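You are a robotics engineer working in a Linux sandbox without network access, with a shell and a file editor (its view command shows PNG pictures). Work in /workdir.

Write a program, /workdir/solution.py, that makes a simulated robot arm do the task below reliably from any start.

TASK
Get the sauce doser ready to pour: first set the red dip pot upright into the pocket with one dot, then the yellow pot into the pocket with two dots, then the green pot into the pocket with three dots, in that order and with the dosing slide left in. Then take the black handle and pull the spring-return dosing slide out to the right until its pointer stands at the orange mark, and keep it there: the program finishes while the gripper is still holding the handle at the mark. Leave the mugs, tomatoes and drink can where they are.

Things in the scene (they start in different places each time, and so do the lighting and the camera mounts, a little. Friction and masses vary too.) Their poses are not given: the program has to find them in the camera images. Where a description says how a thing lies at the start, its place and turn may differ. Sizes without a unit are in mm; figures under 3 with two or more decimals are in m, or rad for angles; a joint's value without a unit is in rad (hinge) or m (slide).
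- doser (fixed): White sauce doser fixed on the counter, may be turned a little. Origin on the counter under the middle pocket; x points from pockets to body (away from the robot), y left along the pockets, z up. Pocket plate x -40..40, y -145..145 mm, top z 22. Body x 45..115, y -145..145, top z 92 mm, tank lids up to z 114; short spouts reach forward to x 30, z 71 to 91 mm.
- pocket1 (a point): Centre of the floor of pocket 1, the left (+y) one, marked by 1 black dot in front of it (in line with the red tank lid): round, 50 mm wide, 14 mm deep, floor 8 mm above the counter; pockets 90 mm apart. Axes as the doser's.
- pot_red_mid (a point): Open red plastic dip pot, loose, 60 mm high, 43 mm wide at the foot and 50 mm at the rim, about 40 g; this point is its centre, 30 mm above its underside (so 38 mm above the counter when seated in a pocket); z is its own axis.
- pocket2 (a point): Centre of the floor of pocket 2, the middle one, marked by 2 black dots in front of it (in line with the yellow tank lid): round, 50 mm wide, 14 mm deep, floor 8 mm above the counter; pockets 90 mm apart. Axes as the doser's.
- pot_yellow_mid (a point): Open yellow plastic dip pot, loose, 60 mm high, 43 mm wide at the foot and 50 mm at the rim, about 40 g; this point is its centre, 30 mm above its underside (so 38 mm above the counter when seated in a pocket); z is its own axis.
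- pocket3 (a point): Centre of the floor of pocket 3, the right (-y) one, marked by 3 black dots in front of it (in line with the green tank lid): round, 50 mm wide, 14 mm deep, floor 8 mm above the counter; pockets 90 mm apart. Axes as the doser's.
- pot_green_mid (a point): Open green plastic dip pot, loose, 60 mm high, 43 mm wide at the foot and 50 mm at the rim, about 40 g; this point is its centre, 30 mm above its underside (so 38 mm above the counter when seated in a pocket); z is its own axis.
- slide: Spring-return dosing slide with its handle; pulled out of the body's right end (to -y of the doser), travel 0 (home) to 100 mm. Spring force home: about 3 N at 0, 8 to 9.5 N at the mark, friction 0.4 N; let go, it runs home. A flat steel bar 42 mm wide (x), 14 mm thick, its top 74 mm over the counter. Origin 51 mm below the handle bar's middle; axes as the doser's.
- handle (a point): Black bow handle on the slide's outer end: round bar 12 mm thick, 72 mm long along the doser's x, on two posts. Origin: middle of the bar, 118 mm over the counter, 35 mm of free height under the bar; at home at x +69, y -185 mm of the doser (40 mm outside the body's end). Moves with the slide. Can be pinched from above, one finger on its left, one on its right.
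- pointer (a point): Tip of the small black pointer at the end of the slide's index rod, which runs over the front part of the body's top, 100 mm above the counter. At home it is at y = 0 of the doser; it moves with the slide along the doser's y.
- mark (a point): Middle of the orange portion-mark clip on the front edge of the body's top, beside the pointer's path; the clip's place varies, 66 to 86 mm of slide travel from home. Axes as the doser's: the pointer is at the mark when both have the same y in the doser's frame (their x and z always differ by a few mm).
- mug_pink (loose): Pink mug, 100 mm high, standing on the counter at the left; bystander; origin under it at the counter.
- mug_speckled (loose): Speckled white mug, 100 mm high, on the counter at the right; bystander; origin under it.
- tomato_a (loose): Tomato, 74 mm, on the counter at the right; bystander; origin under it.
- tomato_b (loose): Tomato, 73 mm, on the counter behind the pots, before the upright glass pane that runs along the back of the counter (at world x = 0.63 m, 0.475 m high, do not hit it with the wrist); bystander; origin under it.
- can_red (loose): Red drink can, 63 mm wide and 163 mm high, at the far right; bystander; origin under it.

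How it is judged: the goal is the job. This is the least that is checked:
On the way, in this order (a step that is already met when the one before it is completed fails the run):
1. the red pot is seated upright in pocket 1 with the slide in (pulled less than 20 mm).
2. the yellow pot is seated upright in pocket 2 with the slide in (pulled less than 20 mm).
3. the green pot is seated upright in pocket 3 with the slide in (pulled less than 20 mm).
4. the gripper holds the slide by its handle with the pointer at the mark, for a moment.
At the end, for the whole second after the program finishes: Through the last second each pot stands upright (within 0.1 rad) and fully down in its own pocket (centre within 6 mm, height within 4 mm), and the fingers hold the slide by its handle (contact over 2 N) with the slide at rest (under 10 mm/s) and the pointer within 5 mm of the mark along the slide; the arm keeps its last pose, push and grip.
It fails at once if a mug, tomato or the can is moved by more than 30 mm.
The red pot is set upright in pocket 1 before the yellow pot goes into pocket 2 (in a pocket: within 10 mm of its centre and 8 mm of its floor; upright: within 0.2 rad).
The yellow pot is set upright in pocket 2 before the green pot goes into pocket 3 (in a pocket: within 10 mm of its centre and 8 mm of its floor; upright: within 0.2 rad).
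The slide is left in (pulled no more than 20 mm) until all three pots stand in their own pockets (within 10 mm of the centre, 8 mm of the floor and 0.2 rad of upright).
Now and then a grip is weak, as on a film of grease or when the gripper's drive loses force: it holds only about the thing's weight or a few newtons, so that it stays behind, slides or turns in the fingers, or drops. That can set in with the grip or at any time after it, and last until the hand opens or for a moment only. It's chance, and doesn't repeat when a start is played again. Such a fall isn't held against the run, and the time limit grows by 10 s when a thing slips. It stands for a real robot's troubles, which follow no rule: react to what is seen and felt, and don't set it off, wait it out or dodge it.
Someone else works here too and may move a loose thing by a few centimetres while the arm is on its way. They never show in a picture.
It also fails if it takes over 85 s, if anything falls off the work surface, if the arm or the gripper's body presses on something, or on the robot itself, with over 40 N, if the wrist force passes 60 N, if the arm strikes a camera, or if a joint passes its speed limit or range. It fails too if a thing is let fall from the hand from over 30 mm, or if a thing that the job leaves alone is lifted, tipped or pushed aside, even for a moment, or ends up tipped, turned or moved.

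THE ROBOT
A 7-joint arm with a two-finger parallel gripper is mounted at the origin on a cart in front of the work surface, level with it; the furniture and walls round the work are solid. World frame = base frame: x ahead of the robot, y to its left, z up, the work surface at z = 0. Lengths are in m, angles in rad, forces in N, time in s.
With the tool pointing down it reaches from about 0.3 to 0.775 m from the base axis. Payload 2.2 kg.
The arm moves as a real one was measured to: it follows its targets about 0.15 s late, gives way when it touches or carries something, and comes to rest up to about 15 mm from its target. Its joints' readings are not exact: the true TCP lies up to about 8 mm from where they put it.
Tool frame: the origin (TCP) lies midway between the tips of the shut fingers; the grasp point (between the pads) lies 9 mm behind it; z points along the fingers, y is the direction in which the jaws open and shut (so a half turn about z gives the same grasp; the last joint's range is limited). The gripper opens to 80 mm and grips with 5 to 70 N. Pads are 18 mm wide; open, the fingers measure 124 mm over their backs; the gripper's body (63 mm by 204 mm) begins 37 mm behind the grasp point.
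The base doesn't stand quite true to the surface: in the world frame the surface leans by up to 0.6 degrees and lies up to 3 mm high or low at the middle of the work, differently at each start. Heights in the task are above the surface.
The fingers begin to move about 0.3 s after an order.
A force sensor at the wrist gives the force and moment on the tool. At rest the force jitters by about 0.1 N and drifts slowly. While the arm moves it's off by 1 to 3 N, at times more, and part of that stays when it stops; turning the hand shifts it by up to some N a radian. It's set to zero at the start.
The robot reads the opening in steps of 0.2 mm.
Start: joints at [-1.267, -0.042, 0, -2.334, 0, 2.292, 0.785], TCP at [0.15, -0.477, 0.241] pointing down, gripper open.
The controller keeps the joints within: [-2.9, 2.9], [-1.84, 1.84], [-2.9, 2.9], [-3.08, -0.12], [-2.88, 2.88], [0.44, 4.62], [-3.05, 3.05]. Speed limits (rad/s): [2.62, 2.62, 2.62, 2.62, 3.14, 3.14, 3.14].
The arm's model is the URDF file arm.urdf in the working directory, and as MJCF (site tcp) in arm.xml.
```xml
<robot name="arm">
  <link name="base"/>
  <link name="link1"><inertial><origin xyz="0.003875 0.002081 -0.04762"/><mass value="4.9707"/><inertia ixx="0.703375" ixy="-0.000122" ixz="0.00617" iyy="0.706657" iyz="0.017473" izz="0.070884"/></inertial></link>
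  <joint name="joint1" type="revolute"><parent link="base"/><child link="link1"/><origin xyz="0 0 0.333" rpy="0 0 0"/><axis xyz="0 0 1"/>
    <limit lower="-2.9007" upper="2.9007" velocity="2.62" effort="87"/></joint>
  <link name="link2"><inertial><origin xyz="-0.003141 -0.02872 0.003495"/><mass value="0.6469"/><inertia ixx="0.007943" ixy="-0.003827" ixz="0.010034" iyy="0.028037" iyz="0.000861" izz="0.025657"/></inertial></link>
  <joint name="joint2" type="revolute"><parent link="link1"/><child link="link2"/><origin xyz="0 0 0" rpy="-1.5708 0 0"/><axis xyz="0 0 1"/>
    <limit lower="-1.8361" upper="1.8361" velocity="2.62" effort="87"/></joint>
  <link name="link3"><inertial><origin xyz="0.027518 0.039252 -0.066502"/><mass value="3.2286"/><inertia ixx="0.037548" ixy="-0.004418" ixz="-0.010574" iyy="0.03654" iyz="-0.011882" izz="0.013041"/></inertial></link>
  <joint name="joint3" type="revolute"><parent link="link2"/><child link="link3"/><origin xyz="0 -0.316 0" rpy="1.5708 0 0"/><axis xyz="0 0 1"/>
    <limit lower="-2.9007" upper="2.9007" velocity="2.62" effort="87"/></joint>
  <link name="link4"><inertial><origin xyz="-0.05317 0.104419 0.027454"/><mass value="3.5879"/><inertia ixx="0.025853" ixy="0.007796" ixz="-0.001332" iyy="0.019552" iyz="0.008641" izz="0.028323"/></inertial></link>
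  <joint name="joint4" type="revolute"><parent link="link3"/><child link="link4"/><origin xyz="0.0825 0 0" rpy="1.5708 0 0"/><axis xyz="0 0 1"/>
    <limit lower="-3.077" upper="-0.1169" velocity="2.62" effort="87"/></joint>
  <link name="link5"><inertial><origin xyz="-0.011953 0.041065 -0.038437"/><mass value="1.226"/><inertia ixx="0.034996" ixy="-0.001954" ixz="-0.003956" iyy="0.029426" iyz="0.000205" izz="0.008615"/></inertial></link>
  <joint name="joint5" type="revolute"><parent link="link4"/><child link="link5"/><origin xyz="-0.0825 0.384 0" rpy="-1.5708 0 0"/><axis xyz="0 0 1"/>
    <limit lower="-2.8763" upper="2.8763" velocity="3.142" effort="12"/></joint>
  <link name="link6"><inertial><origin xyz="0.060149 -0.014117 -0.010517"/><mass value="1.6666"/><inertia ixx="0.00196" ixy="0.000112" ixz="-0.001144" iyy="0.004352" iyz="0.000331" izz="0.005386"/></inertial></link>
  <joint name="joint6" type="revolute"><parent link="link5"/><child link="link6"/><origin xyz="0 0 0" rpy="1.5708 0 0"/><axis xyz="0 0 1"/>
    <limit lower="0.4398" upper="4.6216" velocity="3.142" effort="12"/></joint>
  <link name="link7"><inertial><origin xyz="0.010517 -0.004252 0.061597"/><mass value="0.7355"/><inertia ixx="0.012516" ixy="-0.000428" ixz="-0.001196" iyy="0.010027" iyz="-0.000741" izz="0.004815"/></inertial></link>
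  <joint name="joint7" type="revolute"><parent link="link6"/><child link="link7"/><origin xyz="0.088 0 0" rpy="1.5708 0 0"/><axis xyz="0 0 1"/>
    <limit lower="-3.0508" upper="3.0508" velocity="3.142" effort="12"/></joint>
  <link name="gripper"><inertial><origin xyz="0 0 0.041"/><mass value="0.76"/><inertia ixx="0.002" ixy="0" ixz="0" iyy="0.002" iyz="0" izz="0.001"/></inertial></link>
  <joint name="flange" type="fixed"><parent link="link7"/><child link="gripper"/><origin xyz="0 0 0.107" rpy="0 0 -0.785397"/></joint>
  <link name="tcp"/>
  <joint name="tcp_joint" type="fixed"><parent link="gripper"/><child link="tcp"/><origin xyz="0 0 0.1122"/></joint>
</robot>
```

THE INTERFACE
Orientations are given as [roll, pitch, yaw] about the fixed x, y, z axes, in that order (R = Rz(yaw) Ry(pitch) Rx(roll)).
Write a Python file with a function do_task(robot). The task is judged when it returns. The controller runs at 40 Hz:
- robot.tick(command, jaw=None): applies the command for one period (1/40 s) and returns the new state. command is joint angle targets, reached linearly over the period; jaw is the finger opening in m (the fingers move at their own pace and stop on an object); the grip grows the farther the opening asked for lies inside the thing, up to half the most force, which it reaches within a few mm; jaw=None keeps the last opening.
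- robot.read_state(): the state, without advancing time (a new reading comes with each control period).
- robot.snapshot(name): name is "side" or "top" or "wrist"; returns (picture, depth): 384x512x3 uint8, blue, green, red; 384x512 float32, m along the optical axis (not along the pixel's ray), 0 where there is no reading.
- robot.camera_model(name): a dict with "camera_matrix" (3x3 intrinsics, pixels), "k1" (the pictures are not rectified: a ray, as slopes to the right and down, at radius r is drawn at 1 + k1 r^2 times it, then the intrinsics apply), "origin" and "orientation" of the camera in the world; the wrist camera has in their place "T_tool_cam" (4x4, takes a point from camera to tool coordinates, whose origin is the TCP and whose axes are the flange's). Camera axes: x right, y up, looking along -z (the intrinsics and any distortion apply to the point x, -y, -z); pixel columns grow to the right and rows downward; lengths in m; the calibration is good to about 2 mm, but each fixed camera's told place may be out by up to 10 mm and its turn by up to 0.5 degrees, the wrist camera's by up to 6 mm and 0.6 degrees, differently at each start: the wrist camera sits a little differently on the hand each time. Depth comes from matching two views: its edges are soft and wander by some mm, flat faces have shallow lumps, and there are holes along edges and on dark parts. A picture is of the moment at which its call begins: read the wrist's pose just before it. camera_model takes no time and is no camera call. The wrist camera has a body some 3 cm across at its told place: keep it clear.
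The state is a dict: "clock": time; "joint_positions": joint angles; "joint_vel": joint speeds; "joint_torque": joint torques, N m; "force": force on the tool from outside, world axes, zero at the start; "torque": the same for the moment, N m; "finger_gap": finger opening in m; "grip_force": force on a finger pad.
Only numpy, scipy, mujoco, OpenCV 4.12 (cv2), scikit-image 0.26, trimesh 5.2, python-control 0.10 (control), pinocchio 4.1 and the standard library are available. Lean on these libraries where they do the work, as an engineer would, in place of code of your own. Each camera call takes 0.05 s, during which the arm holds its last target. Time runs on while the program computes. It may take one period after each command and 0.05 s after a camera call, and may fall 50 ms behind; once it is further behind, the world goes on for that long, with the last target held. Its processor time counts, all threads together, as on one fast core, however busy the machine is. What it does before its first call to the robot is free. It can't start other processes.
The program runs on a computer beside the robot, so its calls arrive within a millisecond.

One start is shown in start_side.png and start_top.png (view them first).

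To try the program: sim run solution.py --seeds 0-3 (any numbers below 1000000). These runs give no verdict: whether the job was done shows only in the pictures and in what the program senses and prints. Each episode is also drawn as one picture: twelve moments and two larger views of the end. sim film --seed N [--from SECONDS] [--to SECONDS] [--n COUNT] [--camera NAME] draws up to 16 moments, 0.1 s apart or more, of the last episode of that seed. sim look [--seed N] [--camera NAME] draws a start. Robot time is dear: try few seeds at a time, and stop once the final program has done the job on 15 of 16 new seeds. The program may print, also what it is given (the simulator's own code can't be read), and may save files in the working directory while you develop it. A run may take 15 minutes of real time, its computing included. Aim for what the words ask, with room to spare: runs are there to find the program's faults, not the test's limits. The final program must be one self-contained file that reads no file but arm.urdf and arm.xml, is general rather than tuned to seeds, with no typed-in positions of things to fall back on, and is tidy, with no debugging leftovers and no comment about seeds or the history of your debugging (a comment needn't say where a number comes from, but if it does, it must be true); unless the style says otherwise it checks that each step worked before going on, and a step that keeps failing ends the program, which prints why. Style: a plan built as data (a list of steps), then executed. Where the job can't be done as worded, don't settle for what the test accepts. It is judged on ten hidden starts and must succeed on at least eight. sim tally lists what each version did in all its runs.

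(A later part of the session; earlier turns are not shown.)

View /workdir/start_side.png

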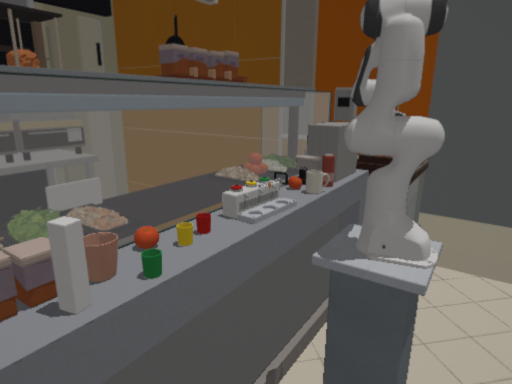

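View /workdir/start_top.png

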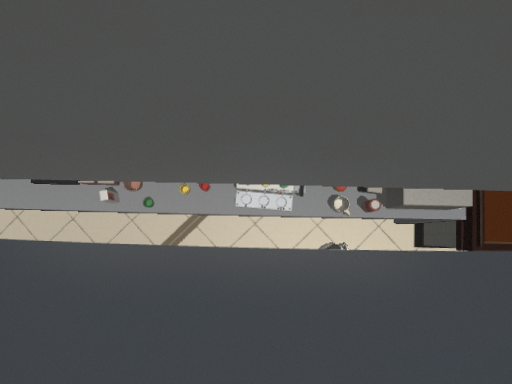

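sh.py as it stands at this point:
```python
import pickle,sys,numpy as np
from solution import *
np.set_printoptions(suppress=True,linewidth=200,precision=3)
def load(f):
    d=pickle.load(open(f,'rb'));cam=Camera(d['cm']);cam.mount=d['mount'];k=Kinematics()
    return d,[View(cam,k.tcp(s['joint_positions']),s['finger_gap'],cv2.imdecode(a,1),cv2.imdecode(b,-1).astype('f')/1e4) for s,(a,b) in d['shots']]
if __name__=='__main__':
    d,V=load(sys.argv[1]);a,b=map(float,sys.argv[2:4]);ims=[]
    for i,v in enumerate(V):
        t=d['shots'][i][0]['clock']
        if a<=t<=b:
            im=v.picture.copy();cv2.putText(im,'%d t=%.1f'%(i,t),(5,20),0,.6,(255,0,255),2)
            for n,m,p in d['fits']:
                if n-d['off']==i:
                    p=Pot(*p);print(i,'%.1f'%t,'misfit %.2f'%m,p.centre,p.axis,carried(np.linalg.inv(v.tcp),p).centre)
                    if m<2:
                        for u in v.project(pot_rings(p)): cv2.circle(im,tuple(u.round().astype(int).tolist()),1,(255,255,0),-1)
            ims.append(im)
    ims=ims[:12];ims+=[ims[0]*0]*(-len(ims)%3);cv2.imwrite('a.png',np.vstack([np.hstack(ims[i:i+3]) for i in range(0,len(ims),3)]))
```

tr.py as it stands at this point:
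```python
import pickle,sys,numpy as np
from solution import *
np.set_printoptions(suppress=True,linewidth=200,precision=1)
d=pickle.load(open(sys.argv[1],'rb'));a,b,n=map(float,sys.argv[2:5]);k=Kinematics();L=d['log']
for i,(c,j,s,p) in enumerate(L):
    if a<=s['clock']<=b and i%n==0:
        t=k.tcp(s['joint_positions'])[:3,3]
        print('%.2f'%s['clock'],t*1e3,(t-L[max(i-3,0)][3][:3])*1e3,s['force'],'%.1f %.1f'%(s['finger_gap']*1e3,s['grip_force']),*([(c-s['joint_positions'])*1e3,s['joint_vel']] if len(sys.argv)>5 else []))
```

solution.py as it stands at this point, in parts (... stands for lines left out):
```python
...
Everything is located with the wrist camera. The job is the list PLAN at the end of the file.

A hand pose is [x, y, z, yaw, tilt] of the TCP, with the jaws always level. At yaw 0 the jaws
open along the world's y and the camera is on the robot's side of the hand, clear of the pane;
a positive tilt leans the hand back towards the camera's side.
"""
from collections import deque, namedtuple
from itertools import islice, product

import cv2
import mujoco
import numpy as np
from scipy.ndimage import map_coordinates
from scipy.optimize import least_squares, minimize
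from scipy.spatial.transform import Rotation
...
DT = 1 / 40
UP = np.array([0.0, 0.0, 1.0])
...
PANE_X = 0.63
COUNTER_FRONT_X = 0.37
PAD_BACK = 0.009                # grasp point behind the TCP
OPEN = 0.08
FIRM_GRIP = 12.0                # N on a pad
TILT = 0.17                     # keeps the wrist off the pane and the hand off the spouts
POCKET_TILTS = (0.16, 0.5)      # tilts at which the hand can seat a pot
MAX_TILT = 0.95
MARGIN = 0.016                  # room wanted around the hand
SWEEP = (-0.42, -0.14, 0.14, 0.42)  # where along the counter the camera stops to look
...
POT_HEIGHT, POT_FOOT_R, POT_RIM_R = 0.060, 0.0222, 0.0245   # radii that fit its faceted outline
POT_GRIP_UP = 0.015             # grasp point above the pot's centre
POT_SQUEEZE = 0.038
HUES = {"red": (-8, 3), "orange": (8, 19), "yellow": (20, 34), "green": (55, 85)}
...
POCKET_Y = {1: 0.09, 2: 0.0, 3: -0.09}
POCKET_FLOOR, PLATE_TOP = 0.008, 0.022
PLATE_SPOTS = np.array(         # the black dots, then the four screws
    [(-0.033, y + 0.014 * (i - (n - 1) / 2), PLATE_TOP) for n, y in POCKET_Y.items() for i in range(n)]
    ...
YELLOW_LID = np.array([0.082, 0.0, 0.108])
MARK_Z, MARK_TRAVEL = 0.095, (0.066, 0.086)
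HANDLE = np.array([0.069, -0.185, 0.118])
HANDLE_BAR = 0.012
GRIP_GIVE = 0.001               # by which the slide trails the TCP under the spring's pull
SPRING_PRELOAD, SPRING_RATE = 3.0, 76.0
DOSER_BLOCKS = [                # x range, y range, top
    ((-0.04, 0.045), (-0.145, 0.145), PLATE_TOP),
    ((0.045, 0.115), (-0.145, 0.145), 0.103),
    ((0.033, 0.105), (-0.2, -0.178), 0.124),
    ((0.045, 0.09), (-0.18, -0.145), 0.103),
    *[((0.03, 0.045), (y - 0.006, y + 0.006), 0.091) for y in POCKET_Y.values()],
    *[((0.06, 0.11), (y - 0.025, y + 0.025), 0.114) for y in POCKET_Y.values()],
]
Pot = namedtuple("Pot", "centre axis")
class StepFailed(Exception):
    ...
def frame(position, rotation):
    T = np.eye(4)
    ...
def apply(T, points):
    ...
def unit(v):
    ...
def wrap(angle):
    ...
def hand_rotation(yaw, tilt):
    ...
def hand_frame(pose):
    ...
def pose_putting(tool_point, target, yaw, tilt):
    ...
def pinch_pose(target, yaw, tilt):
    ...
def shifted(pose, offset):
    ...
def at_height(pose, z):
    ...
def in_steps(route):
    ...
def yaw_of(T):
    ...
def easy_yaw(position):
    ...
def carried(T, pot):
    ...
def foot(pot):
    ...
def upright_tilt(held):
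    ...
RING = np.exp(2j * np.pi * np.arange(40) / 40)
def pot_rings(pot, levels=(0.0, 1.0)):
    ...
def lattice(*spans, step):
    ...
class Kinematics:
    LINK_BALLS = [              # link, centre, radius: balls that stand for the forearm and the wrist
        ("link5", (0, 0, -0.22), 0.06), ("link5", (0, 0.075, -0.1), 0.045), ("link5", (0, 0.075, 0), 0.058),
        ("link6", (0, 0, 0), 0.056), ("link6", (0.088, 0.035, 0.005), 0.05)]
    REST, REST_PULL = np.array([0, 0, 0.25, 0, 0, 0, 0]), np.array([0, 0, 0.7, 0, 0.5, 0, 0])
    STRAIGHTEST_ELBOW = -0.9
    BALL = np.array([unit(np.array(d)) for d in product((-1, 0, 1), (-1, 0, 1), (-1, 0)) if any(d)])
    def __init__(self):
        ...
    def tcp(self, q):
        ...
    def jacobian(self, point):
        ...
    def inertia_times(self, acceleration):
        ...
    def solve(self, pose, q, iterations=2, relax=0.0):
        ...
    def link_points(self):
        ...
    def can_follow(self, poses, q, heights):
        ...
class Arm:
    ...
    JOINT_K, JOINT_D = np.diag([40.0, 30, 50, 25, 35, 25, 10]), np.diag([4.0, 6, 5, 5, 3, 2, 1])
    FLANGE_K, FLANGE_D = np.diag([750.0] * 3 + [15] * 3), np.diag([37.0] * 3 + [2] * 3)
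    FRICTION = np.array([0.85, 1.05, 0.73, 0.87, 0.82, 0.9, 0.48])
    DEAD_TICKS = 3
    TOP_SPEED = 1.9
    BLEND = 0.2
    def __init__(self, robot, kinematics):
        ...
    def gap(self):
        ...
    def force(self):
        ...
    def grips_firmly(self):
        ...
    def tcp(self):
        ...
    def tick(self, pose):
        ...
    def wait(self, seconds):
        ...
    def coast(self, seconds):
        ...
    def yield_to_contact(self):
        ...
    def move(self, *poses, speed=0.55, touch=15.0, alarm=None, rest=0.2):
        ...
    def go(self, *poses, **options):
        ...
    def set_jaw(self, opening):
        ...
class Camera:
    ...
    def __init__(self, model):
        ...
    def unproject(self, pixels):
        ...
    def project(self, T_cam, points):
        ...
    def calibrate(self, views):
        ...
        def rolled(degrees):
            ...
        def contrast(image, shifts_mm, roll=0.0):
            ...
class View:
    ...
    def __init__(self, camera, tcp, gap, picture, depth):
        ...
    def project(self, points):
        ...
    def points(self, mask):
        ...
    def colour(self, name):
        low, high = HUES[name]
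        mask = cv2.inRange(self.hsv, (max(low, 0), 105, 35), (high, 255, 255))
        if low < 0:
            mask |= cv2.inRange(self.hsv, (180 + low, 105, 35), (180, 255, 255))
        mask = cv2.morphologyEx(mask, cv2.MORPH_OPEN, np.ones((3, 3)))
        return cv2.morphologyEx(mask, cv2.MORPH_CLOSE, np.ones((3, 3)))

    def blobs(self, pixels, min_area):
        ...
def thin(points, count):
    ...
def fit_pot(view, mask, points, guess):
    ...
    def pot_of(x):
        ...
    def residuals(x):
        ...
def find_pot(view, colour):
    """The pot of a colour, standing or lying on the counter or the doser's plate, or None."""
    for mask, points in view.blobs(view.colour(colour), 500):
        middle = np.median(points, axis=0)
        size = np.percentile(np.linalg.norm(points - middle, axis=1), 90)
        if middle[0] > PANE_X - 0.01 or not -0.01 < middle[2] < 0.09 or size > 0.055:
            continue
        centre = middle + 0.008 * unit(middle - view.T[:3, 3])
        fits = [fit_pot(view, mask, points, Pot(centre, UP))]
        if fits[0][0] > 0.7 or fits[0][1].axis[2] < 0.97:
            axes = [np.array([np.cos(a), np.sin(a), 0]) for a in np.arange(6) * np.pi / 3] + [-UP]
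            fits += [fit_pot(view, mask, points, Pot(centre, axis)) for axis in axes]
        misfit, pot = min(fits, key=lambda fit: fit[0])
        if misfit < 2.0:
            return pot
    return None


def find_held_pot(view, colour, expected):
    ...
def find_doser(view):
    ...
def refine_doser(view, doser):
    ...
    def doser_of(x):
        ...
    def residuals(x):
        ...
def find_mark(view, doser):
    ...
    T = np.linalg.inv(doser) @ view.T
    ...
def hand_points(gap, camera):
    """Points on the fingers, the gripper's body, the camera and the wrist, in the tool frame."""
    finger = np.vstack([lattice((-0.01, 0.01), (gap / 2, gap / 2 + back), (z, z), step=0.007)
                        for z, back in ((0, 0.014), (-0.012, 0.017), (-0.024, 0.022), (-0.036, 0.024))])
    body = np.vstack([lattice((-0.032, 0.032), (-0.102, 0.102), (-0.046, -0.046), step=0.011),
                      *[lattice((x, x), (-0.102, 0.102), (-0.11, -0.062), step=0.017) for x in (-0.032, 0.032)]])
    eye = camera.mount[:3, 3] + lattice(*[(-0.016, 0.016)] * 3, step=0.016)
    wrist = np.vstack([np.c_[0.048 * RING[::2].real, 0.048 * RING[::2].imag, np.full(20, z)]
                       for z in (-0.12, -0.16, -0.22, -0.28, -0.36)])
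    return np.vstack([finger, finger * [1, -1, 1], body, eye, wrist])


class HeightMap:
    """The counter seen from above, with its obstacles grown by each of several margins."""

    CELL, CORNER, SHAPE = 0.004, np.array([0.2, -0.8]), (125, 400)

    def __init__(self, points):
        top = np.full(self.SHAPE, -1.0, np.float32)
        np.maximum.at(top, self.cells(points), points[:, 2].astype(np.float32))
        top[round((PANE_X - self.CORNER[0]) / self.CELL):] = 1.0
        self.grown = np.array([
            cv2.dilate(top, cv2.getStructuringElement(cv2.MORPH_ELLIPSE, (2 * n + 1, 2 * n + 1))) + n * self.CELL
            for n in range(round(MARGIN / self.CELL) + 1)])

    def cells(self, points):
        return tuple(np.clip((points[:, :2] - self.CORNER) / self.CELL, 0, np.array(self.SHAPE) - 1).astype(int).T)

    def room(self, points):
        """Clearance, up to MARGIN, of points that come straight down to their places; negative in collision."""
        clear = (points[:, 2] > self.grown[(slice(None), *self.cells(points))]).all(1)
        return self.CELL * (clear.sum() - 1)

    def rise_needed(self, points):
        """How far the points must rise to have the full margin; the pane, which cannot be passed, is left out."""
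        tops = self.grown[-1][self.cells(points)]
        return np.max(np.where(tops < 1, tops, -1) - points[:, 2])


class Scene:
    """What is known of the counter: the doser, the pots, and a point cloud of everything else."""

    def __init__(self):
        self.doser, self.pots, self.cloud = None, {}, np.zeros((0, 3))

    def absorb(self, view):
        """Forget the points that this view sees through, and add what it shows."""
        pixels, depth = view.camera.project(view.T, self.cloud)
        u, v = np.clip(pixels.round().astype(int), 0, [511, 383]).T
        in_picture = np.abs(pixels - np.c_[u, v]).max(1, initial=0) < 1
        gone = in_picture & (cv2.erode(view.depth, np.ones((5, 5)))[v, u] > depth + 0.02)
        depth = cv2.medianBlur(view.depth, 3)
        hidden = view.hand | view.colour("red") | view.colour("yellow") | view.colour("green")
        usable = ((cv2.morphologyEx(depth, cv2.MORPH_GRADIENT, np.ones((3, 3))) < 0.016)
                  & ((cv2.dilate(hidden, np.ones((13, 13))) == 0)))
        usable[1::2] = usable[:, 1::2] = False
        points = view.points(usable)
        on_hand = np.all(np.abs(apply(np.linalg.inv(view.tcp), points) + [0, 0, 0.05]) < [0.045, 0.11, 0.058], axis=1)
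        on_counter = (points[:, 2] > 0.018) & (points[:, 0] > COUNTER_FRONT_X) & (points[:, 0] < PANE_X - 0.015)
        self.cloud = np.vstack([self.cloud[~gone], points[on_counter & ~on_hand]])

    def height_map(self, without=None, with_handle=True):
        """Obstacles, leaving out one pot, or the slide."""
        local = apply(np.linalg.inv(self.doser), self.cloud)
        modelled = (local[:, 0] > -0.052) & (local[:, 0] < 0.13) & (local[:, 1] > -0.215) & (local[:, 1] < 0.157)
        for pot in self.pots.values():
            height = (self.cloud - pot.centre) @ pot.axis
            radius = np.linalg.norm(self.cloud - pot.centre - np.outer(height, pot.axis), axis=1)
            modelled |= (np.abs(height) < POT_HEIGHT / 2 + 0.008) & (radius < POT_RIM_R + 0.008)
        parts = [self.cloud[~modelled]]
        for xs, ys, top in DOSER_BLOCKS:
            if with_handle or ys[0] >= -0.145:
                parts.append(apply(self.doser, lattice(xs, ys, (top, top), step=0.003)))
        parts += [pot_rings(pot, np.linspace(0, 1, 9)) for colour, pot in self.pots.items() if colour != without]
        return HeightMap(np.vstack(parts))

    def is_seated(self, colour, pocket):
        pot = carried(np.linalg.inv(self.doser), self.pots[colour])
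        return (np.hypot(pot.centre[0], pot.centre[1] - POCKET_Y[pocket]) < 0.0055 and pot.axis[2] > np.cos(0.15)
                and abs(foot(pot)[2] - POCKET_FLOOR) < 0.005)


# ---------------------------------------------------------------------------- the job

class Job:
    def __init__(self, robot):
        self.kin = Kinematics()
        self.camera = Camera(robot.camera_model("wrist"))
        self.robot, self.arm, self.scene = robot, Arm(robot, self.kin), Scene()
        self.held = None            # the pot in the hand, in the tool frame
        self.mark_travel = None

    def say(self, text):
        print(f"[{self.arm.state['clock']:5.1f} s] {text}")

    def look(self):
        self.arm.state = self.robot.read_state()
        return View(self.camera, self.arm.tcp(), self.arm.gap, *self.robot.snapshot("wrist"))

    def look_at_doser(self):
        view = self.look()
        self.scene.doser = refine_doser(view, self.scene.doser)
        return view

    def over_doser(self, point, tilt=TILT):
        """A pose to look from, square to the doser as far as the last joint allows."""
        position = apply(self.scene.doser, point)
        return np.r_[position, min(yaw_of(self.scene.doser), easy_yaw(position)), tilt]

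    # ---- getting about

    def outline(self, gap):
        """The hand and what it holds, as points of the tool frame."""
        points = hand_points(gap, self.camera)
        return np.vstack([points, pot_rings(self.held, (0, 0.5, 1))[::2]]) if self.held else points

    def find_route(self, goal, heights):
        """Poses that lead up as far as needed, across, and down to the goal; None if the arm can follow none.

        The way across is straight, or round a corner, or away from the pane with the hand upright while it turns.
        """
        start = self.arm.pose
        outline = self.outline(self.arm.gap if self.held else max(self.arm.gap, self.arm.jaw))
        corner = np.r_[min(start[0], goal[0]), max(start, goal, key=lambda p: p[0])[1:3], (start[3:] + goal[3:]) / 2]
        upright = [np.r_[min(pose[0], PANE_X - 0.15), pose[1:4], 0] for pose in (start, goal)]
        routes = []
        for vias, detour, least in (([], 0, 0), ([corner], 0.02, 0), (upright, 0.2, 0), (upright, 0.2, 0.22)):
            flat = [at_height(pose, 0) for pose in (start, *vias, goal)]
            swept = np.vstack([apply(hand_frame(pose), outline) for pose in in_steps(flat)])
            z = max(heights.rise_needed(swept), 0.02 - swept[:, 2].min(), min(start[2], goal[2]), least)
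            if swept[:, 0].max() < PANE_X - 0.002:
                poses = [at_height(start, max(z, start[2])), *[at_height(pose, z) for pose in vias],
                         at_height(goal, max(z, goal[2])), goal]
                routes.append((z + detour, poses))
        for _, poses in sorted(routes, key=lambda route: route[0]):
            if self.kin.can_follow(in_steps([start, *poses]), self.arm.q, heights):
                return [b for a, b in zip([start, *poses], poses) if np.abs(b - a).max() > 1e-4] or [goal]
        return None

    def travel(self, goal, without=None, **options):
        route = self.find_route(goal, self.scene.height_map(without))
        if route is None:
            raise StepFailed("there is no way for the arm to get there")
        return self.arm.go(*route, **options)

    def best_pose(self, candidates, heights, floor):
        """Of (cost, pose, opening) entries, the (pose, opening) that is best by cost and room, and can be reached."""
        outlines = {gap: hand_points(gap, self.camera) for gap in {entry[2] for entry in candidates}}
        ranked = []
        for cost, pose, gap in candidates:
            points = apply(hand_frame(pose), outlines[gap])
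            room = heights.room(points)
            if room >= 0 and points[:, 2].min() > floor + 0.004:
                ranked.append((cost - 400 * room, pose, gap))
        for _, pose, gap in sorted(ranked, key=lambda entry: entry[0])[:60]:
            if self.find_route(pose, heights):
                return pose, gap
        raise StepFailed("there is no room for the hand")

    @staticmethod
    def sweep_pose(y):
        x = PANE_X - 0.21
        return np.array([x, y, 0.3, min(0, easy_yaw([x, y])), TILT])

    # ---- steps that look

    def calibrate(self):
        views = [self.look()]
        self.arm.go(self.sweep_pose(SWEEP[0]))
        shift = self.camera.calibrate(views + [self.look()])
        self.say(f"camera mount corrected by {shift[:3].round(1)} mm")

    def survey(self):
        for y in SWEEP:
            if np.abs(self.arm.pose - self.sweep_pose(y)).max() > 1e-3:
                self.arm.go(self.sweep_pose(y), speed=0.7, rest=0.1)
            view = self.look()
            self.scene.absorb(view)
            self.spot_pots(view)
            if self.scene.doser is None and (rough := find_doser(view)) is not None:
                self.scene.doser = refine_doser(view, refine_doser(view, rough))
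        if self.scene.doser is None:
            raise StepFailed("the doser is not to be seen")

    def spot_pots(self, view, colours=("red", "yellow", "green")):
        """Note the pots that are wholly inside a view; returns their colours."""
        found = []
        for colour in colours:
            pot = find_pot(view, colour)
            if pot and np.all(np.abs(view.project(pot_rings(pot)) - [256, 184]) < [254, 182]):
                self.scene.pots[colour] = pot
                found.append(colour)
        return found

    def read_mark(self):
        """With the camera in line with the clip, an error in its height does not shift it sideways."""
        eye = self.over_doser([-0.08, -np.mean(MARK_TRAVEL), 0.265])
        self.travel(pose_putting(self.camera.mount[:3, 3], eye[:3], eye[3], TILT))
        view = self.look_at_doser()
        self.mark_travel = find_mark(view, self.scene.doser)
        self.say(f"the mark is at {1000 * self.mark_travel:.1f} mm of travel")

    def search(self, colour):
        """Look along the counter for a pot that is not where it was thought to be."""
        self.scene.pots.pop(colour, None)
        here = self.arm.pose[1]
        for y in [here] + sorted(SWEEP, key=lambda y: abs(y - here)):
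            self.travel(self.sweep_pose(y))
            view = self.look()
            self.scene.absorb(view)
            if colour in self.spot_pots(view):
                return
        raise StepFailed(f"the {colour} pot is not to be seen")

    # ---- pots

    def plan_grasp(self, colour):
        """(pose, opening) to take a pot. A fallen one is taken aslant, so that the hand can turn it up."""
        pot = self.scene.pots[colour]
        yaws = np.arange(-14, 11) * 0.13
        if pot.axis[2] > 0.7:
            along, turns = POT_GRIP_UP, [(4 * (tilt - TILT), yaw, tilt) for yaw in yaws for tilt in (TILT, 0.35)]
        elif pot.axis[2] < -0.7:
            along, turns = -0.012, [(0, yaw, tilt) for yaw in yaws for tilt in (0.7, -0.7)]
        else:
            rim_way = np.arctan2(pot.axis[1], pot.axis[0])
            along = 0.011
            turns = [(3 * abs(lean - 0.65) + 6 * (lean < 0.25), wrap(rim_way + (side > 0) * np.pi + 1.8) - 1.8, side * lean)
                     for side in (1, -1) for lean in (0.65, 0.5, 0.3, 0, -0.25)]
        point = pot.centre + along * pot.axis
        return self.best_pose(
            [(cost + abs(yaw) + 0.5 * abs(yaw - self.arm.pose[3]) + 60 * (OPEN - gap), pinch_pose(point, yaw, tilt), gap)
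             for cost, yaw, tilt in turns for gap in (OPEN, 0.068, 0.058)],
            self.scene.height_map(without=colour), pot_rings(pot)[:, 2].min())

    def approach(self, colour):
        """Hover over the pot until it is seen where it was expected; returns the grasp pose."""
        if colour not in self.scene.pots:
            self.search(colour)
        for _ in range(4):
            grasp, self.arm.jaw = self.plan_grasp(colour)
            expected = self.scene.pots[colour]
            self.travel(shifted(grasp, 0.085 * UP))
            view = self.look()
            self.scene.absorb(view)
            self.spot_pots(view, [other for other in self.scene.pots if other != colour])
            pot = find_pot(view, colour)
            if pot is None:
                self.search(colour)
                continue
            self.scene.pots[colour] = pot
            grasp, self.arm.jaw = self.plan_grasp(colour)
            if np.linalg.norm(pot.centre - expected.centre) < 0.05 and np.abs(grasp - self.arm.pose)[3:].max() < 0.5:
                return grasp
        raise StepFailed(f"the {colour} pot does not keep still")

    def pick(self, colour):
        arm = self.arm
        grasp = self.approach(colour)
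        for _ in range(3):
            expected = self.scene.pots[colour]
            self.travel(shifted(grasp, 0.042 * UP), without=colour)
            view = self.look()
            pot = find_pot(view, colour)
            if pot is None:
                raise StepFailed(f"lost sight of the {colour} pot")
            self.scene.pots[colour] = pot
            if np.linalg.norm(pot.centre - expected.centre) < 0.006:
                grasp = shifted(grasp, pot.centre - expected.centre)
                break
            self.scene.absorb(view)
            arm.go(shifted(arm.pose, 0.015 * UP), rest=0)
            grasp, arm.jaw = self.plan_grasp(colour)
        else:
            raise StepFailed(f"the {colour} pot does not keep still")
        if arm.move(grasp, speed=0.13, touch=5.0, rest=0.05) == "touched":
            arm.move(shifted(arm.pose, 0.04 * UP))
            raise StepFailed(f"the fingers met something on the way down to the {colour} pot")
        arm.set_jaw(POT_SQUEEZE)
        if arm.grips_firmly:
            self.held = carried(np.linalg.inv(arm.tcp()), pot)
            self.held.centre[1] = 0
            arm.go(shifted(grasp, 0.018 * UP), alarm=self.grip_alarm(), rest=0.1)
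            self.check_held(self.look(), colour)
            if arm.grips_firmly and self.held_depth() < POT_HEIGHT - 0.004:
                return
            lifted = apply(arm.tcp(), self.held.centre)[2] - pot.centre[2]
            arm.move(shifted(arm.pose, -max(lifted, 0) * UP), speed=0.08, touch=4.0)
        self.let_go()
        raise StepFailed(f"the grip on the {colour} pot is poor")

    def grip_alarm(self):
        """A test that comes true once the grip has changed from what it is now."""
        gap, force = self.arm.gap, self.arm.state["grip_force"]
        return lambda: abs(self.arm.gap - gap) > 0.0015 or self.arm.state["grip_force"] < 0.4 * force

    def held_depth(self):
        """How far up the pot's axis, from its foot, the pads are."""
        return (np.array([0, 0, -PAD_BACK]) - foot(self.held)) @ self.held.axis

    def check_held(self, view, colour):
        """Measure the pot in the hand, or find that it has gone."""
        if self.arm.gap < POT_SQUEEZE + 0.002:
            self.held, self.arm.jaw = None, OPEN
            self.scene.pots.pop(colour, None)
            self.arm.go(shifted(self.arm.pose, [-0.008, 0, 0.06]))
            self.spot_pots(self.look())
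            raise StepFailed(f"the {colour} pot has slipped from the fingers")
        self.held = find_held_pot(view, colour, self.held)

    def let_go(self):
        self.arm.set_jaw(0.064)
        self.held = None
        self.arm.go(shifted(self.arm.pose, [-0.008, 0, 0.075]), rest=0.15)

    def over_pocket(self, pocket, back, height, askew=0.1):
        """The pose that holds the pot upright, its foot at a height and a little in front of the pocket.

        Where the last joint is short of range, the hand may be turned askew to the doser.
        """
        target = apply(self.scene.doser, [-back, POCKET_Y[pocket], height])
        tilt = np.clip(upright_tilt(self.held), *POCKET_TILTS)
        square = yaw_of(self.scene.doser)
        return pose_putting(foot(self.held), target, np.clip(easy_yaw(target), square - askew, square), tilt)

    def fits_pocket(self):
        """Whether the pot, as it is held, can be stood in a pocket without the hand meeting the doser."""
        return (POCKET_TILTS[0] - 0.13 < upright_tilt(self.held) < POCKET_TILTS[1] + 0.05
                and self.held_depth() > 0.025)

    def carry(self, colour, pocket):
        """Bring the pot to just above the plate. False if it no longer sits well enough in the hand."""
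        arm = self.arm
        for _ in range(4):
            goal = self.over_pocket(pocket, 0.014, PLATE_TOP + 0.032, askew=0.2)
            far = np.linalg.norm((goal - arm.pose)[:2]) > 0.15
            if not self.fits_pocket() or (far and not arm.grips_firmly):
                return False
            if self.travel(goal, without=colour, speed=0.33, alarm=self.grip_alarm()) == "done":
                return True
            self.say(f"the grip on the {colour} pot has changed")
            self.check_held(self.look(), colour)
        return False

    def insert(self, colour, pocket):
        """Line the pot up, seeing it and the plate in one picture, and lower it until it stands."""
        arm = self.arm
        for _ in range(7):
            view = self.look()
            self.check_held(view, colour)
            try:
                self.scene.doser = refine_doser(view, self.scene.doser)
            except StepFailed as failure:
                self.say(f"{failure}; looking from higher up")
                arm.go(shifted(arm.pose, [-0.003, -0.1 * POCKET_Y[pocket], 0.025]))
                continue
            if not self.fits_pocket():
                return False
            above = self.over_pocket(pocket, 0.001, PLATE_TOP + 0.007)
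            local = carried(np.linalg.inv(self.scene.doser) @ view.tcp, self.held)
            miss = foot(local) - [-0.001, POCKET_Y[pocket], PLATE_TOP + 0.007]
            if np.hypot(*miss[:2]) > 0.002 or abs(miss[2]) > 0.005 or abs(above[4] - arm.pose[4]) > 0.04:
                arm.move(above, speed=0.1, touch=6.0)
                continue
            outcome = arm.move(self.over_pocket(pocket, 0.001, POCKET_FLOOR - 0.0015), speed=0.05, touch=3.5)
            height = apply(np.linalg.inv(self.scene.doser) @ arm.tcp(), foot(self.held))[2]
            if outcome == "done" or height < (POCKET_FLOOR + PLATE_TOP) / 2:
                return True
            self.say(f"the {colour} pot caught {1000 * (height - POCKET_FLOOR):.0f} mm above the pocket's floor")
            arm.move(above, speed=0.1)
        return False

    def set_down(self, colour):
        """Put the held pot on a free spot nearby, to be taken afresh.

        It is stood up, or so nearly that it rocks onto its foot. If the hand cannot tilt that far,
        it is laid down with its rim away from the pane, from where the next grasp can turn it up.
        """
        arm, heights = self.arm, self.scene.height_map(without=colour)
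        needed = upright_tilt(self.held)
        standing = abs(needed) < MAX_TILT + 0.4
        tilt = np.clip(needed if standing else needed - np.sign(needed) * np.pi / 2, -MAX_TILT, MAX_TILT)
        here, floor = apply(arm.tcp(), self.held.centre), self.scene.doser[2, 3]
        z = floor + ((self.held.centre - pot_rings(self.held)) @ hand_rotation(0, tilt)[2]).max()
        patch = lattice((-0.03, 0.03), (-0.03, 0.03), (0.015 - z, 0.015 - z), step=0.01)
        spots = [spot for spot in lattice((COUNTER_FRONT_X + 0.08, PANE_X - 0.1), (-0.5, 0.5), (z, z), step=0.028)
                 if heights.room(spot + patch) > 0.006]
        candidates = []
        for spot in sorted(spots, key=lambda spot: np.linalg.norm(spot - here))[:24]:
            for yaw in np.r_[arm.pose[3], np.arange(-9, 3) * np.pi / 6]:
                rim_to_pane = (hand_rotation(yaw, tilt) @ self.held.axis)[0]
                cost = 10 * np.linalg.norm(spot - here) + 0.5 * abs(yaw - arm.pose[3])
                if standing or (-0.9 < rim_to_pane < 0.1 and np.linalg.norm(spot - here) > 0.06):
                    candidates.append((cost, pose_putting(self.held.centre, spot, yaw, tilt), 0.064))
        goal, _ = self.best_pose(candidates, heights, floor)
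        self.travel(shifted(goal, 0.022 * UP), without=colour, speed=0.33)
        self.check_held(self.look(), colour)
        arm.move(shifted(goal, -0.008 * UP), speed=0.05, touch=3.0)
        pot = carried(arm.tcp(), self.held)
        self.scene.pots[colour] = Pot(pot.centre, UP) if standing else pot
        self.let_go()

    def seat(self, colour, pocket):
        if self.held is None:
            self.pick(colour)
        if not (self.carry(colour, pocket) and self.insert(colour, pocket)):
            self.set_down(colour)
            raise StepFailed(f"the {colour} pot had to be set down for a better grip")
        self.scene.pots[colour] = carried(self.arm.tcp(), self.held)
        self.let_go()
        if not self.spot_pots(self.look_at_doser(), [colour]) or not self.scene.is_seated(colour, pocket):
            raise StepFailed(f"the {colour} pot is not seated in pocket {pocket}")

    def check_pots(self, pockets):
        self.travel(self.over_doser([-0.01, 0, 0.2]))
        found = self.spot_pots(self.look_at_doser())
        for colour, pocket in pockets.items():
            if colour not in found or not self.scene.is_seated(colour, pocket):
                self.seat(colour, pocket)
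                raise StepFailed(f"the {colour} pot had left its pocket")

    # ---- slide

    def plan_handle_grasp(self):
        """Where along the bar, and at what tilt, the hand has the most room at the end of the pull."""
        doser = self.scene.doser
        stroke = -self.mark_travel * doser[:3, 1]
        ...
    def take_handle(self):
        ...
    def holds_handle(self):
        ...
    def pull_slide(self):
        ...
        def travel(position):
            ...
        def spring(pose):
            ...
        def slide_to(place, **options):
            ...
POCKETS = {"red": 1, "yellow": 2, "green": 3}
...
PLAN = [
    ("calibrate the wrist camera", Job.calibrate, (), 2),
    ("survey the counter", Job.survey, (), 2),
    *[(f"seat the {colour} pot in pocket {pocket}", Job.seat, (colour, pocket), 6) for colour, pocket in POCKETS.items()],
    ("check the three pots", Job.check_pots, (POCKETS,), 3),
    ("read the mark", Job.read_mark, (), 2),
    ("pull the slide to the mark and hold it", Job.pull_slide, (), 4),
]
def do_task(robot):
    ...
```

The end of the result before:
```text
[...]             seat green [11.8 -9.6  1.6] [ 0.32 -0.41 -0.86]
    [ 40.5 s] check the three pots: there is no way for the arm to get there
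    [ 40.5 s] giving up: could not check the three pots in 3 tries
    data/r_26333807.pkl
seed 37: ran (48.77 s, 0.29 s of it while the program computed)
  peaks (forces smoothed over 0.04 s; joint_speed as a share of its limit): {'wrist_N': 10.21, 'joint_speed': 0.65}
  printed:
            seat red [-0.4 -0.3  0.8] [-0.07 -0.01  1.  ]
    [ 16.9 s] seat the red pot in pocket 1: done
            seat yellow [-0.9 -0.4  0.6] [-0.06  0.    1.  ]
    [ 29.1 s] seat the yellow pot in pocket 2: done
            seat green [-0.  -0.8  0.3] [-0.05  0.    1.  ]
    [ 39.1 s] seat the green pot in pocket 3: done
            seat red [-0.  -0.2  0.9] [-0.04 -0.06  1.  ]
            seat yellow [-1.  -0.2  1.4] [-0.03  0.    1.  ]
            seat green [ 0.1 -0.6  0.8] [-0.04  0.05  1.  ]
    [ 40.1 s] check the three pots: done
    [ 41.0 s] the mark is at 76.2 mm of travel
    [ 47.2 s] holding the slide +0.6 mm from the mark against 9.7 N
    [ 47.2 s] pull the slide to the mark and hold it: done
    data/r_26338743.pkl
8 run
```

```bash
cd /workdir; python3 sh.py data/r_26333807.pkl 36 39.2; mv a.png b.png; python3 sh.py data/r_26334960.pkl 33.5 38; python3 tr.py data/r_26334960.pkl 34.6 37.3 2
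```

View /workdir/b.png

View /workdir/a.png

```text
22 36.0 misfit 0.29 [ 0.435 -0.192  0.062] [-0.01   0.001  1.   ] [ 0.003 -0.     0.003]
23 38.0 misfit 0.31 [ 0.436 -0.193  0.042] [-0.033  0.015  0.999] [ 0.005 -0.001  0.089]
24 39.0 misfit 0.37 [ 0.436 -0.016  0.042] [-0.036 -0.047  0.998] [0.016 0.086 0.16 ]
24 39.0 misfit 0.30 [ 0.435 -0.106  0.043] [-0.02   0.015  1.   ] [ 0.017 -0.004  0.159]
24 39.0 misfit 2.84 [ 0.452 -0.209  0.053] [ 0.489 -0.708  0.509] [-0.001 -0.107  0.152]
24 39.0 misfit 2.14 [ 0.431 -0.199  0.046] [0.441 0.117 0.89 ] [ 0.02  -0.097  0.155]
24 39.0 misfit 2.27 [ 0.45  -0.199  0.044] [ 0.489  0.828 -0.275] [ 0.002 -0.097  0.16 ]
24 39.0 misfit 1.29 [ 0.448 -0.202  0.045] [-0.469  0.305  0.829] [ 0.003 -0.099  0.159]
24 39.0 misfit 2.28 [ 0.434 -0.203  0.048] [-0.64  -0.329 -0.694] [ 0.017 -0.101  0.153]
24 39.0 misfit 2.38 [ 0.446 -0.207  0.047] [-0.378 -0.925  0.028] [ 0.006 -0.105  0.156]
24 39.0 misfit 0.64 [ 0.447 -0.205  0.045] [ 0.308 -0.428 -0.85 ] [ 0.005 -0.103  0.159]
24 39.0 misfit 0.64 [ 0.447 -0.205  0.045] [ 0.31  -0.427 -0.85 ] [ 0.005 -0.103  0.158]
21 34.1 misfit 0.20 [ 0.463 -0.182  0.084] [-0.026 -0.002  1.   ] [ 0.003 -0.     0.003]
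22 34.9 misfit 0.22 [ 0.473 -0.182  0.057] [-0.019 -0.005  1.   ] [ 0.003 -0.     0.003]
23 36.1 misfit 0.18 [ 0.473 -0.181  0.057] [-0.019 -0.004  1.   ] [ 0.003 -0.     0.003]
34.62 [ 474.  -181.2   62.8] [-0.1  0.3 -0.6] [ 0.6 -0.1 -1.8] 47.9 35.0
34.67 [ 474.9 -181.3   60.4] [ 0.1  0.1 -1. ] [ 0.6  0.6 -1.1] 47.9 35.0
34.73 [ 475.4 -181.4   59.6] [ 0.2 -0.  -1. ] [ 0.7  0.  -1.1] 47.9 35.0
34.77 [ 475.5 -181.5   59.8] [ 0.2 -0.1 -0.8] [ 0.3  0.  -0.6] 47.9 35.0
34.83 [ 475.5 -181.5   60.1] [ 0.3 -0.1 -0.5] [ 0.  -0.1 -0.4] 47.9 35.0
34.88 [ 475.6 -181.5   60.2] [ 0.4 -0.2 -0.3] [ 0.1  0.1 -0.4] 47.9 35.0
34.98 [ 475.4 -181.5   60.1] [ 0.2 -0.1 -0.4] [-0.1  0.1 -0.6] 47.9 35.0
35.02 [ 475.3 -181.4   60.1] [ 0.1 -0.1 -0.5] [ 0.   0.3 -0.4] 47.9 35.0
35.08 [ 475.3 -181.4   60.1] [ 0.1 -0.  -0.5] [-0.1  0.2 -0.6] 47.9 35.0
35.12 [ 475.3 -181.4   60. ] [ 0.1 -0.1 -0.2] [ 0.2  0.3 -0.4] 47.9 35.0
35.17 [ 475.3 -181.4   59.7] [0.  0.  0.1] [ 0.2  0.3 -0.5] 47.9 35.0
35.23 [ 475.1 -181.2   58.9] [-0.1  0.1  0.4] [-0.  -0.2 -0.2] 47.9 35.0
35.27 [ 475.  -181.1   57.5] [-0.2  0.3  0.6] [ 0.1 -0.1 -0. ] 47.9 35.0
35.33 [ 474.9 -181.    55.5] [-0.3  0.3  0.6] [1.  0.7 0.4] 47.9 35.0
35.38 [ 474.9 -181.    53.2] [-0.3  0.4  0.5] [0.8 0.3 0.4] 47.9 35.0
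35.42 [ 475.  -181.1   50.6] [-0.3  0.3  0.4] [1.1 0.8 4. ] 47.9 34.8
35.48 [ 475.7 -181.3   48.5] [0.4 0.1 0.7] [ 0.9  0.3 -0.4] 47.9 35.0
35.52 [ 475.5 -181.1   46.2] [ 0.5  0.  -4.4] [ 1.4  0.4 -3.5] 47.9 35.0
35.58 [ 475.2 -181.    45.9] [ 0.2  0.1 -4.7] [ 1.1  1.  -1.9] 47.9 35.0
35.62 [ 475.9 -181.3   47.4] [ 0.9 -0.2 -3.2] [ 0.   0.2 -1.2] 47.9 35.0
35.67 [ 476.5 -181.6   49.4] [ 1.5 -0.6 -1.2] [ 0.9 -0.3  0.1] 47.9 35.0
35.73 [ 476.6 -181.8   50.9] [ 1.6 -0.7  0.2] [ 1.   0.3 -0.6] 47.9 35.0
35.77 [ 476.2 -181.6   52.7] [ 1.1 -0.5  0.4] [ 0.8 -0.1 -1.9] 47.9 35.0
35.83 [ 475.6 -181.4   55.8] [ 0.5 -0.2 -0.1] [ 0.6  0.1 -1.1] 47.9 35.0
35.88 [ 475.4 -181.2   59.5] [0.2 0.  0.1] [-0.2  0.1  0.7] 47.9 35.0
35.92 [ 475.5 -181.1   61.7] [0.2 0.2 0.8] [0.2 0.6 0.9] 47.9 35.0
35.98 [ 475.5 -181.    61.9] [0.2 0.2 0.8] [-0.6  0.7 -1.1] 47.9 35.0
36.02 [ 475.2 -181.    61.3] [-0.1  0.3  0.3] [-0.1  0.4 -0.9] 47.9 35.0
36.08 [ 475.  -180.9   60.9] [-0.3  0.3 -0.1] [ 0.4  0.3 -0.9] 47.9 35.0
36.17 [ 475.  -180.9   60.9] [-0.3  0.3 -0.1] [ 0.3  0.4 -0.9] 47.9 35.0
36.23 [ 475.  -180.9   60.9] [-0.3  0.3 -0.1] [ 0.5  0.4 -0.8] 47.9 35.0
36.27 [ 475.  -180.9   60.9] [-0.3  0.3 -0. ] [ 0.5  0.4 -0.7] 47.9 35.0
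36.33 [ 475.1 -180.9   60.7] [-0.3  0.3  0.2] [ 0.3  0.3 -0.9] 47.9 35.0
36.38 [ 475.1 -180.9   60.1] [-0.2  0.3  0.5] [ 0.5  0.3 -0.6] 47.9 35.0
36.42 [ 475.1 -181.    59. ] [-0.2  0.2  0.6] [ 0.   0.4 -0.4] 47.9 35.0
36.48 [ 475.1 -181.2   57.3] [-0.3  0.1  0.6] [0.3 0.4 0.2] 47.9 35.0
36.52 [ 475.  -181.3   55.1] [-0.4  0.   0.5] [-0.5 -0.1 -0.6] 47.9 35.0
36.58 [ 475.  -181.4   52.6] [-0.4 -0.   0.3] [-1.   0.1 -0.1] 47.9 35.0
36.62 [ 475.2 -181.5   50.1] [-0.2 -0.1  0.3] [-0.1 -0.2 -0.6] 47.9 35.0
36.67 [ 475.5 -181.5   47.6] [ 0.  -0.   0.2] [ 0.   0.2 -0.3] 47.9 35.0
36.73 [ 475.6 -181.4   45.1] [0.1 0.  0.2] [0.1 0.2 0.1] 47.9 35.0
36.77 [ 475.6 -181.4   42.8] [0.  0.1 0. ] [ 0.9  0.3 -0.4] 47.9 35.0
36.83 [ 476.  -181.5   41.5] [0.5 0.1 0.4] [-0.9  0.5  6.1] 47.9 34.8
36.88 [ 476.7 -181.7   41.5] [ 1.1 -0.1  1.8] [-0.3  0.2  2.4] 47.9 34.9
36.92 [ 476.7 -181.7   41.6] [ 0.7 -0.2  0.1] [ 0. -0.  2.] 47.9 34.9
36.98 [ 476.6 -181.7   41.6] [ 0.6 -0.2  0.1] [ 0.3 -0.5  0.3] 47.9 35.0
37.02 [ 476.6 -181.6   41.6] [ 0.5 -0.1  0.1] [0.6 0.1 0.6] 47.9 34.9
37.08 [ 476.5 -181.6   41.6] [ 0.5 -0.2  0.1] [0.4 0.1 0.7] 47.9 34.9
37.12 [ 476.6 -181.6   41.6] [ 0.5 -0.1  0.1] [0.5 0.1 0.7] 47.9 35.0
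37.17 [ 476.6 -181.6   41.6] [ 0.5 -0.1  0.1] [ 0.5 -0.1  0.6] 47.9 34.9
37.23 [ 476.6 -181.6   41.6] [ 0.6 -0.1  0.1] [0.5 0.1 0.6] 47.9 34.9
37.27 [ 476.6 -181.6   41.6] [ 0.5 -0.1  0.1] [ 0.5 -0.   0.6] 47.9 34.9
```

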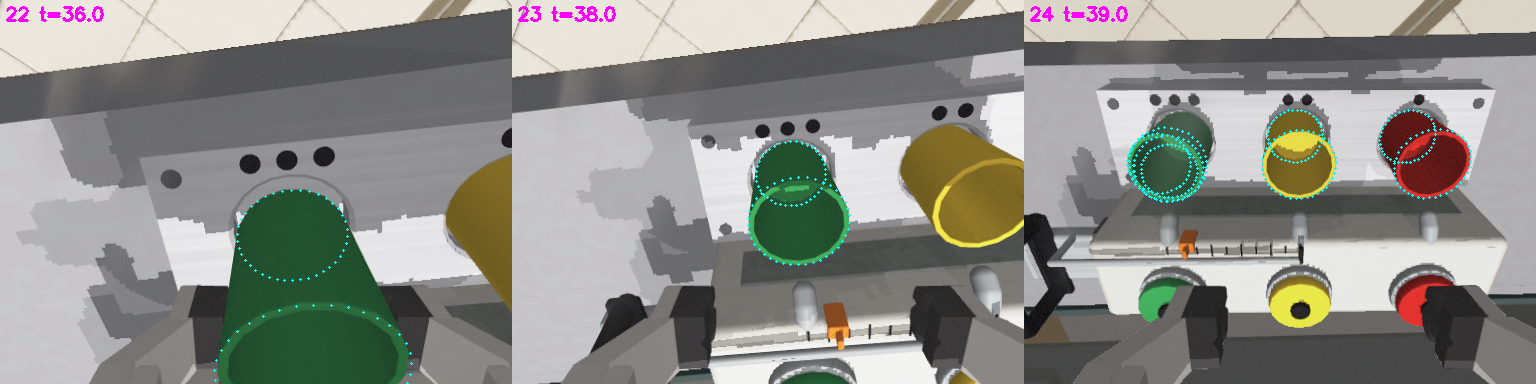

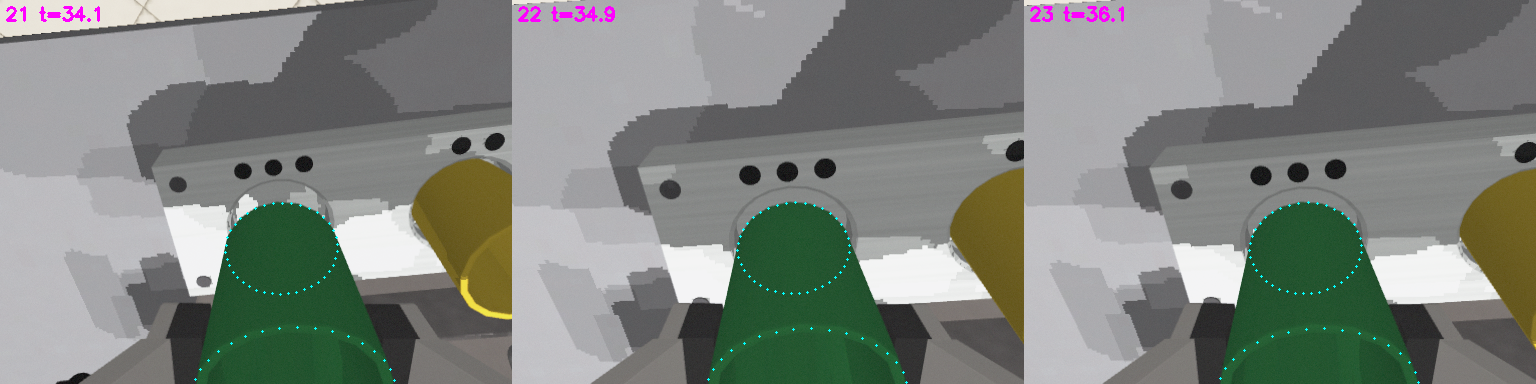

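```bash
cd /workdir; python3 - <<'E'
s=open('solution.py').read()
def sub(a,b):
    global s
    assert a in s,a
    s=s.replace(a,b)
def rep(a,b,new):
    global s
    i=s.index(a);j=s.index(b,i);s=s[:i]+new+s[j:]
rep("HUES = ","\n# Doser",'''COLOURS = {                     # hue range, and the least saturation that is left under glare
    "red": (-8, 3, 70), "orange": (8, 19, 100), "yellow": (20, 34, 75), "green": (52, 85, 42)}
''')
rep("        low, high = HUES","        mask = cv2.morphologyEx(mask, cv2.MORPH_OPEN",'''        low, high, saturation = COLOURS[name]
        mask = cv2.inRange(self.hsv, (max(low, 0), saturation, 35), (high, 255, 255))
        if low < 0:
            mask |= cv2.inRange(self.hsv, (180 + low, saturation, 35), (180, 255, 255))
''')
sub("misfit, pot = min(fits, key=lambda fit: fit[0])\n        if misfit < 2.0:\n            return pot","misfit, pot = min(fits, key=lambda fit: fit[0] + 0.15 * (fit[1].axis[2] < 0.97))\n        if misfit < 2.0:\n            return pot")
s=s.replace("over_pocket(pocket, 0.001,","over_pocket(pocket, 0,").replace("[-0.001, POCKET_Y","[0, POCKET_Y").replace("speed=0.05, touch=3.5","speed=0.05, touch=5.0")
rep("        if not self.spot_pots(self.look_at_doser(), [colour])","    # ---- slide",'''        if not self.seen_seated(self.look(), colour, pocket):
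            raise StepFailed(f"the {colour} pot is not seated in pocket {pocket}")

    def seen_seated(self, view, colour, pocket):
        """Whether a pot is seated, by this view or else by a second look from in front of its pocket."""
        for last_look in (False, True):
            with suppress(StepFailed):
                self.scene.doser = refine_doser(view, self.scene.doser)
                if self.spot_pots(view, [colour]) and self.scene.is_seated(colour, pocket):
                    return True
            if last_look:
                return False
            self.travel(self.over_doser([-0.015, 0.8 * POCKET_Y[pocket], 0.15]))
            view = self.look()

    def check_pots(self, pockets):
        self.travel(self.over_doser([-0.01, 0, 0.2]))
        view = self.look()
        for colour, pocket in pockets.items():
            if not self.seen_seated(view, colour, pocket):
                self.seat(colour, pocket)
                raise StepFailed(f"the {colour} pot had left its pocket")

''')
sub("from itertools","from contextlib import suppress\nfrom itertools")
open('solution.py','w').write(s)
E
cat > refit3.py <<'E'
from sh import *
import glob,solution as S
ff=S.fit_pot;last=[]
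def f(*a):
    r=ff(*a);last.append(r[0]);return r
S.fit_pot=f;ims=[]
for fn in sorted(glob.glob('data/r_*')):
  d,V=load(fn);o=[];n=0
  for i,v in enumerate(V[2:]):
    if .04<v.gap<.052: continue
    for c in POCKETS:
      last.clear();p=find_pot(v,c)
      if p and np.all(np.abs(v.project(pot_rings(p)) - [256, 184]) < [254, 182]):
        n+=1
        if min(last)>.6 or p.axis[2]<.985:o.append((i+2,c,round(min(last),2),p.axis.round(2).tolist()));im=v.picture.copy();im[cv2.morphologyEx(v.colour(c),cv2.MORPH_GRADIENT,np.ones((2,2)))>0]=255,0,255;ims.append(im)
  print(fn,n,o)
d,V=load('data/r_26333807.pkl');print(V[24].hsv[115:175:6,160]);v=V[24];im=v.picture.copy()
for c in COLOURS: im[cv2.morphologyEx(v.colour(c),cv2.MORPH_GRADIENT,np.ones((2,2)))>0]=255,0,255
ims=[im]+ims[:8];ims+=[im*0]*(-len(ims)%3);cv2.imwrite('a.png',np.vstack([np.hstack(ims[i:i+3]) for i in range(0,len(ims),3)]))
E
python3 refit3.py
```

View /workdir/a.png

```text
data/r_21341740.pkl 7 []
data/r_21450668.pkl 18 []
data/r_21450799.pkl 19 []
data/r_21455000.pkl 19 []
data/r_21479597.pkl 23 []
data/r_26297116.pkl 21 []
data/r_26298168.pkl 19 []
data/r_26298807.pkl 18 []
data/r_26301531.pkl 18 []
data/r_26333807.pkl 22 []
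data/r_26333822.pkl 18 []
data/r_26334960.pkl 19 []
data/r_26338743.pkl 19 []
[[ 65  55  93]
 [ 67  57  94]
 [ 68  62  95]
 [ 68  55  93]
 [ 65  53  91]
 [ 66 120 153]
 [ 66 122 155]
 [ 66  90 105]
 [ 66  84  91]
 [ 68  85  87]]
```

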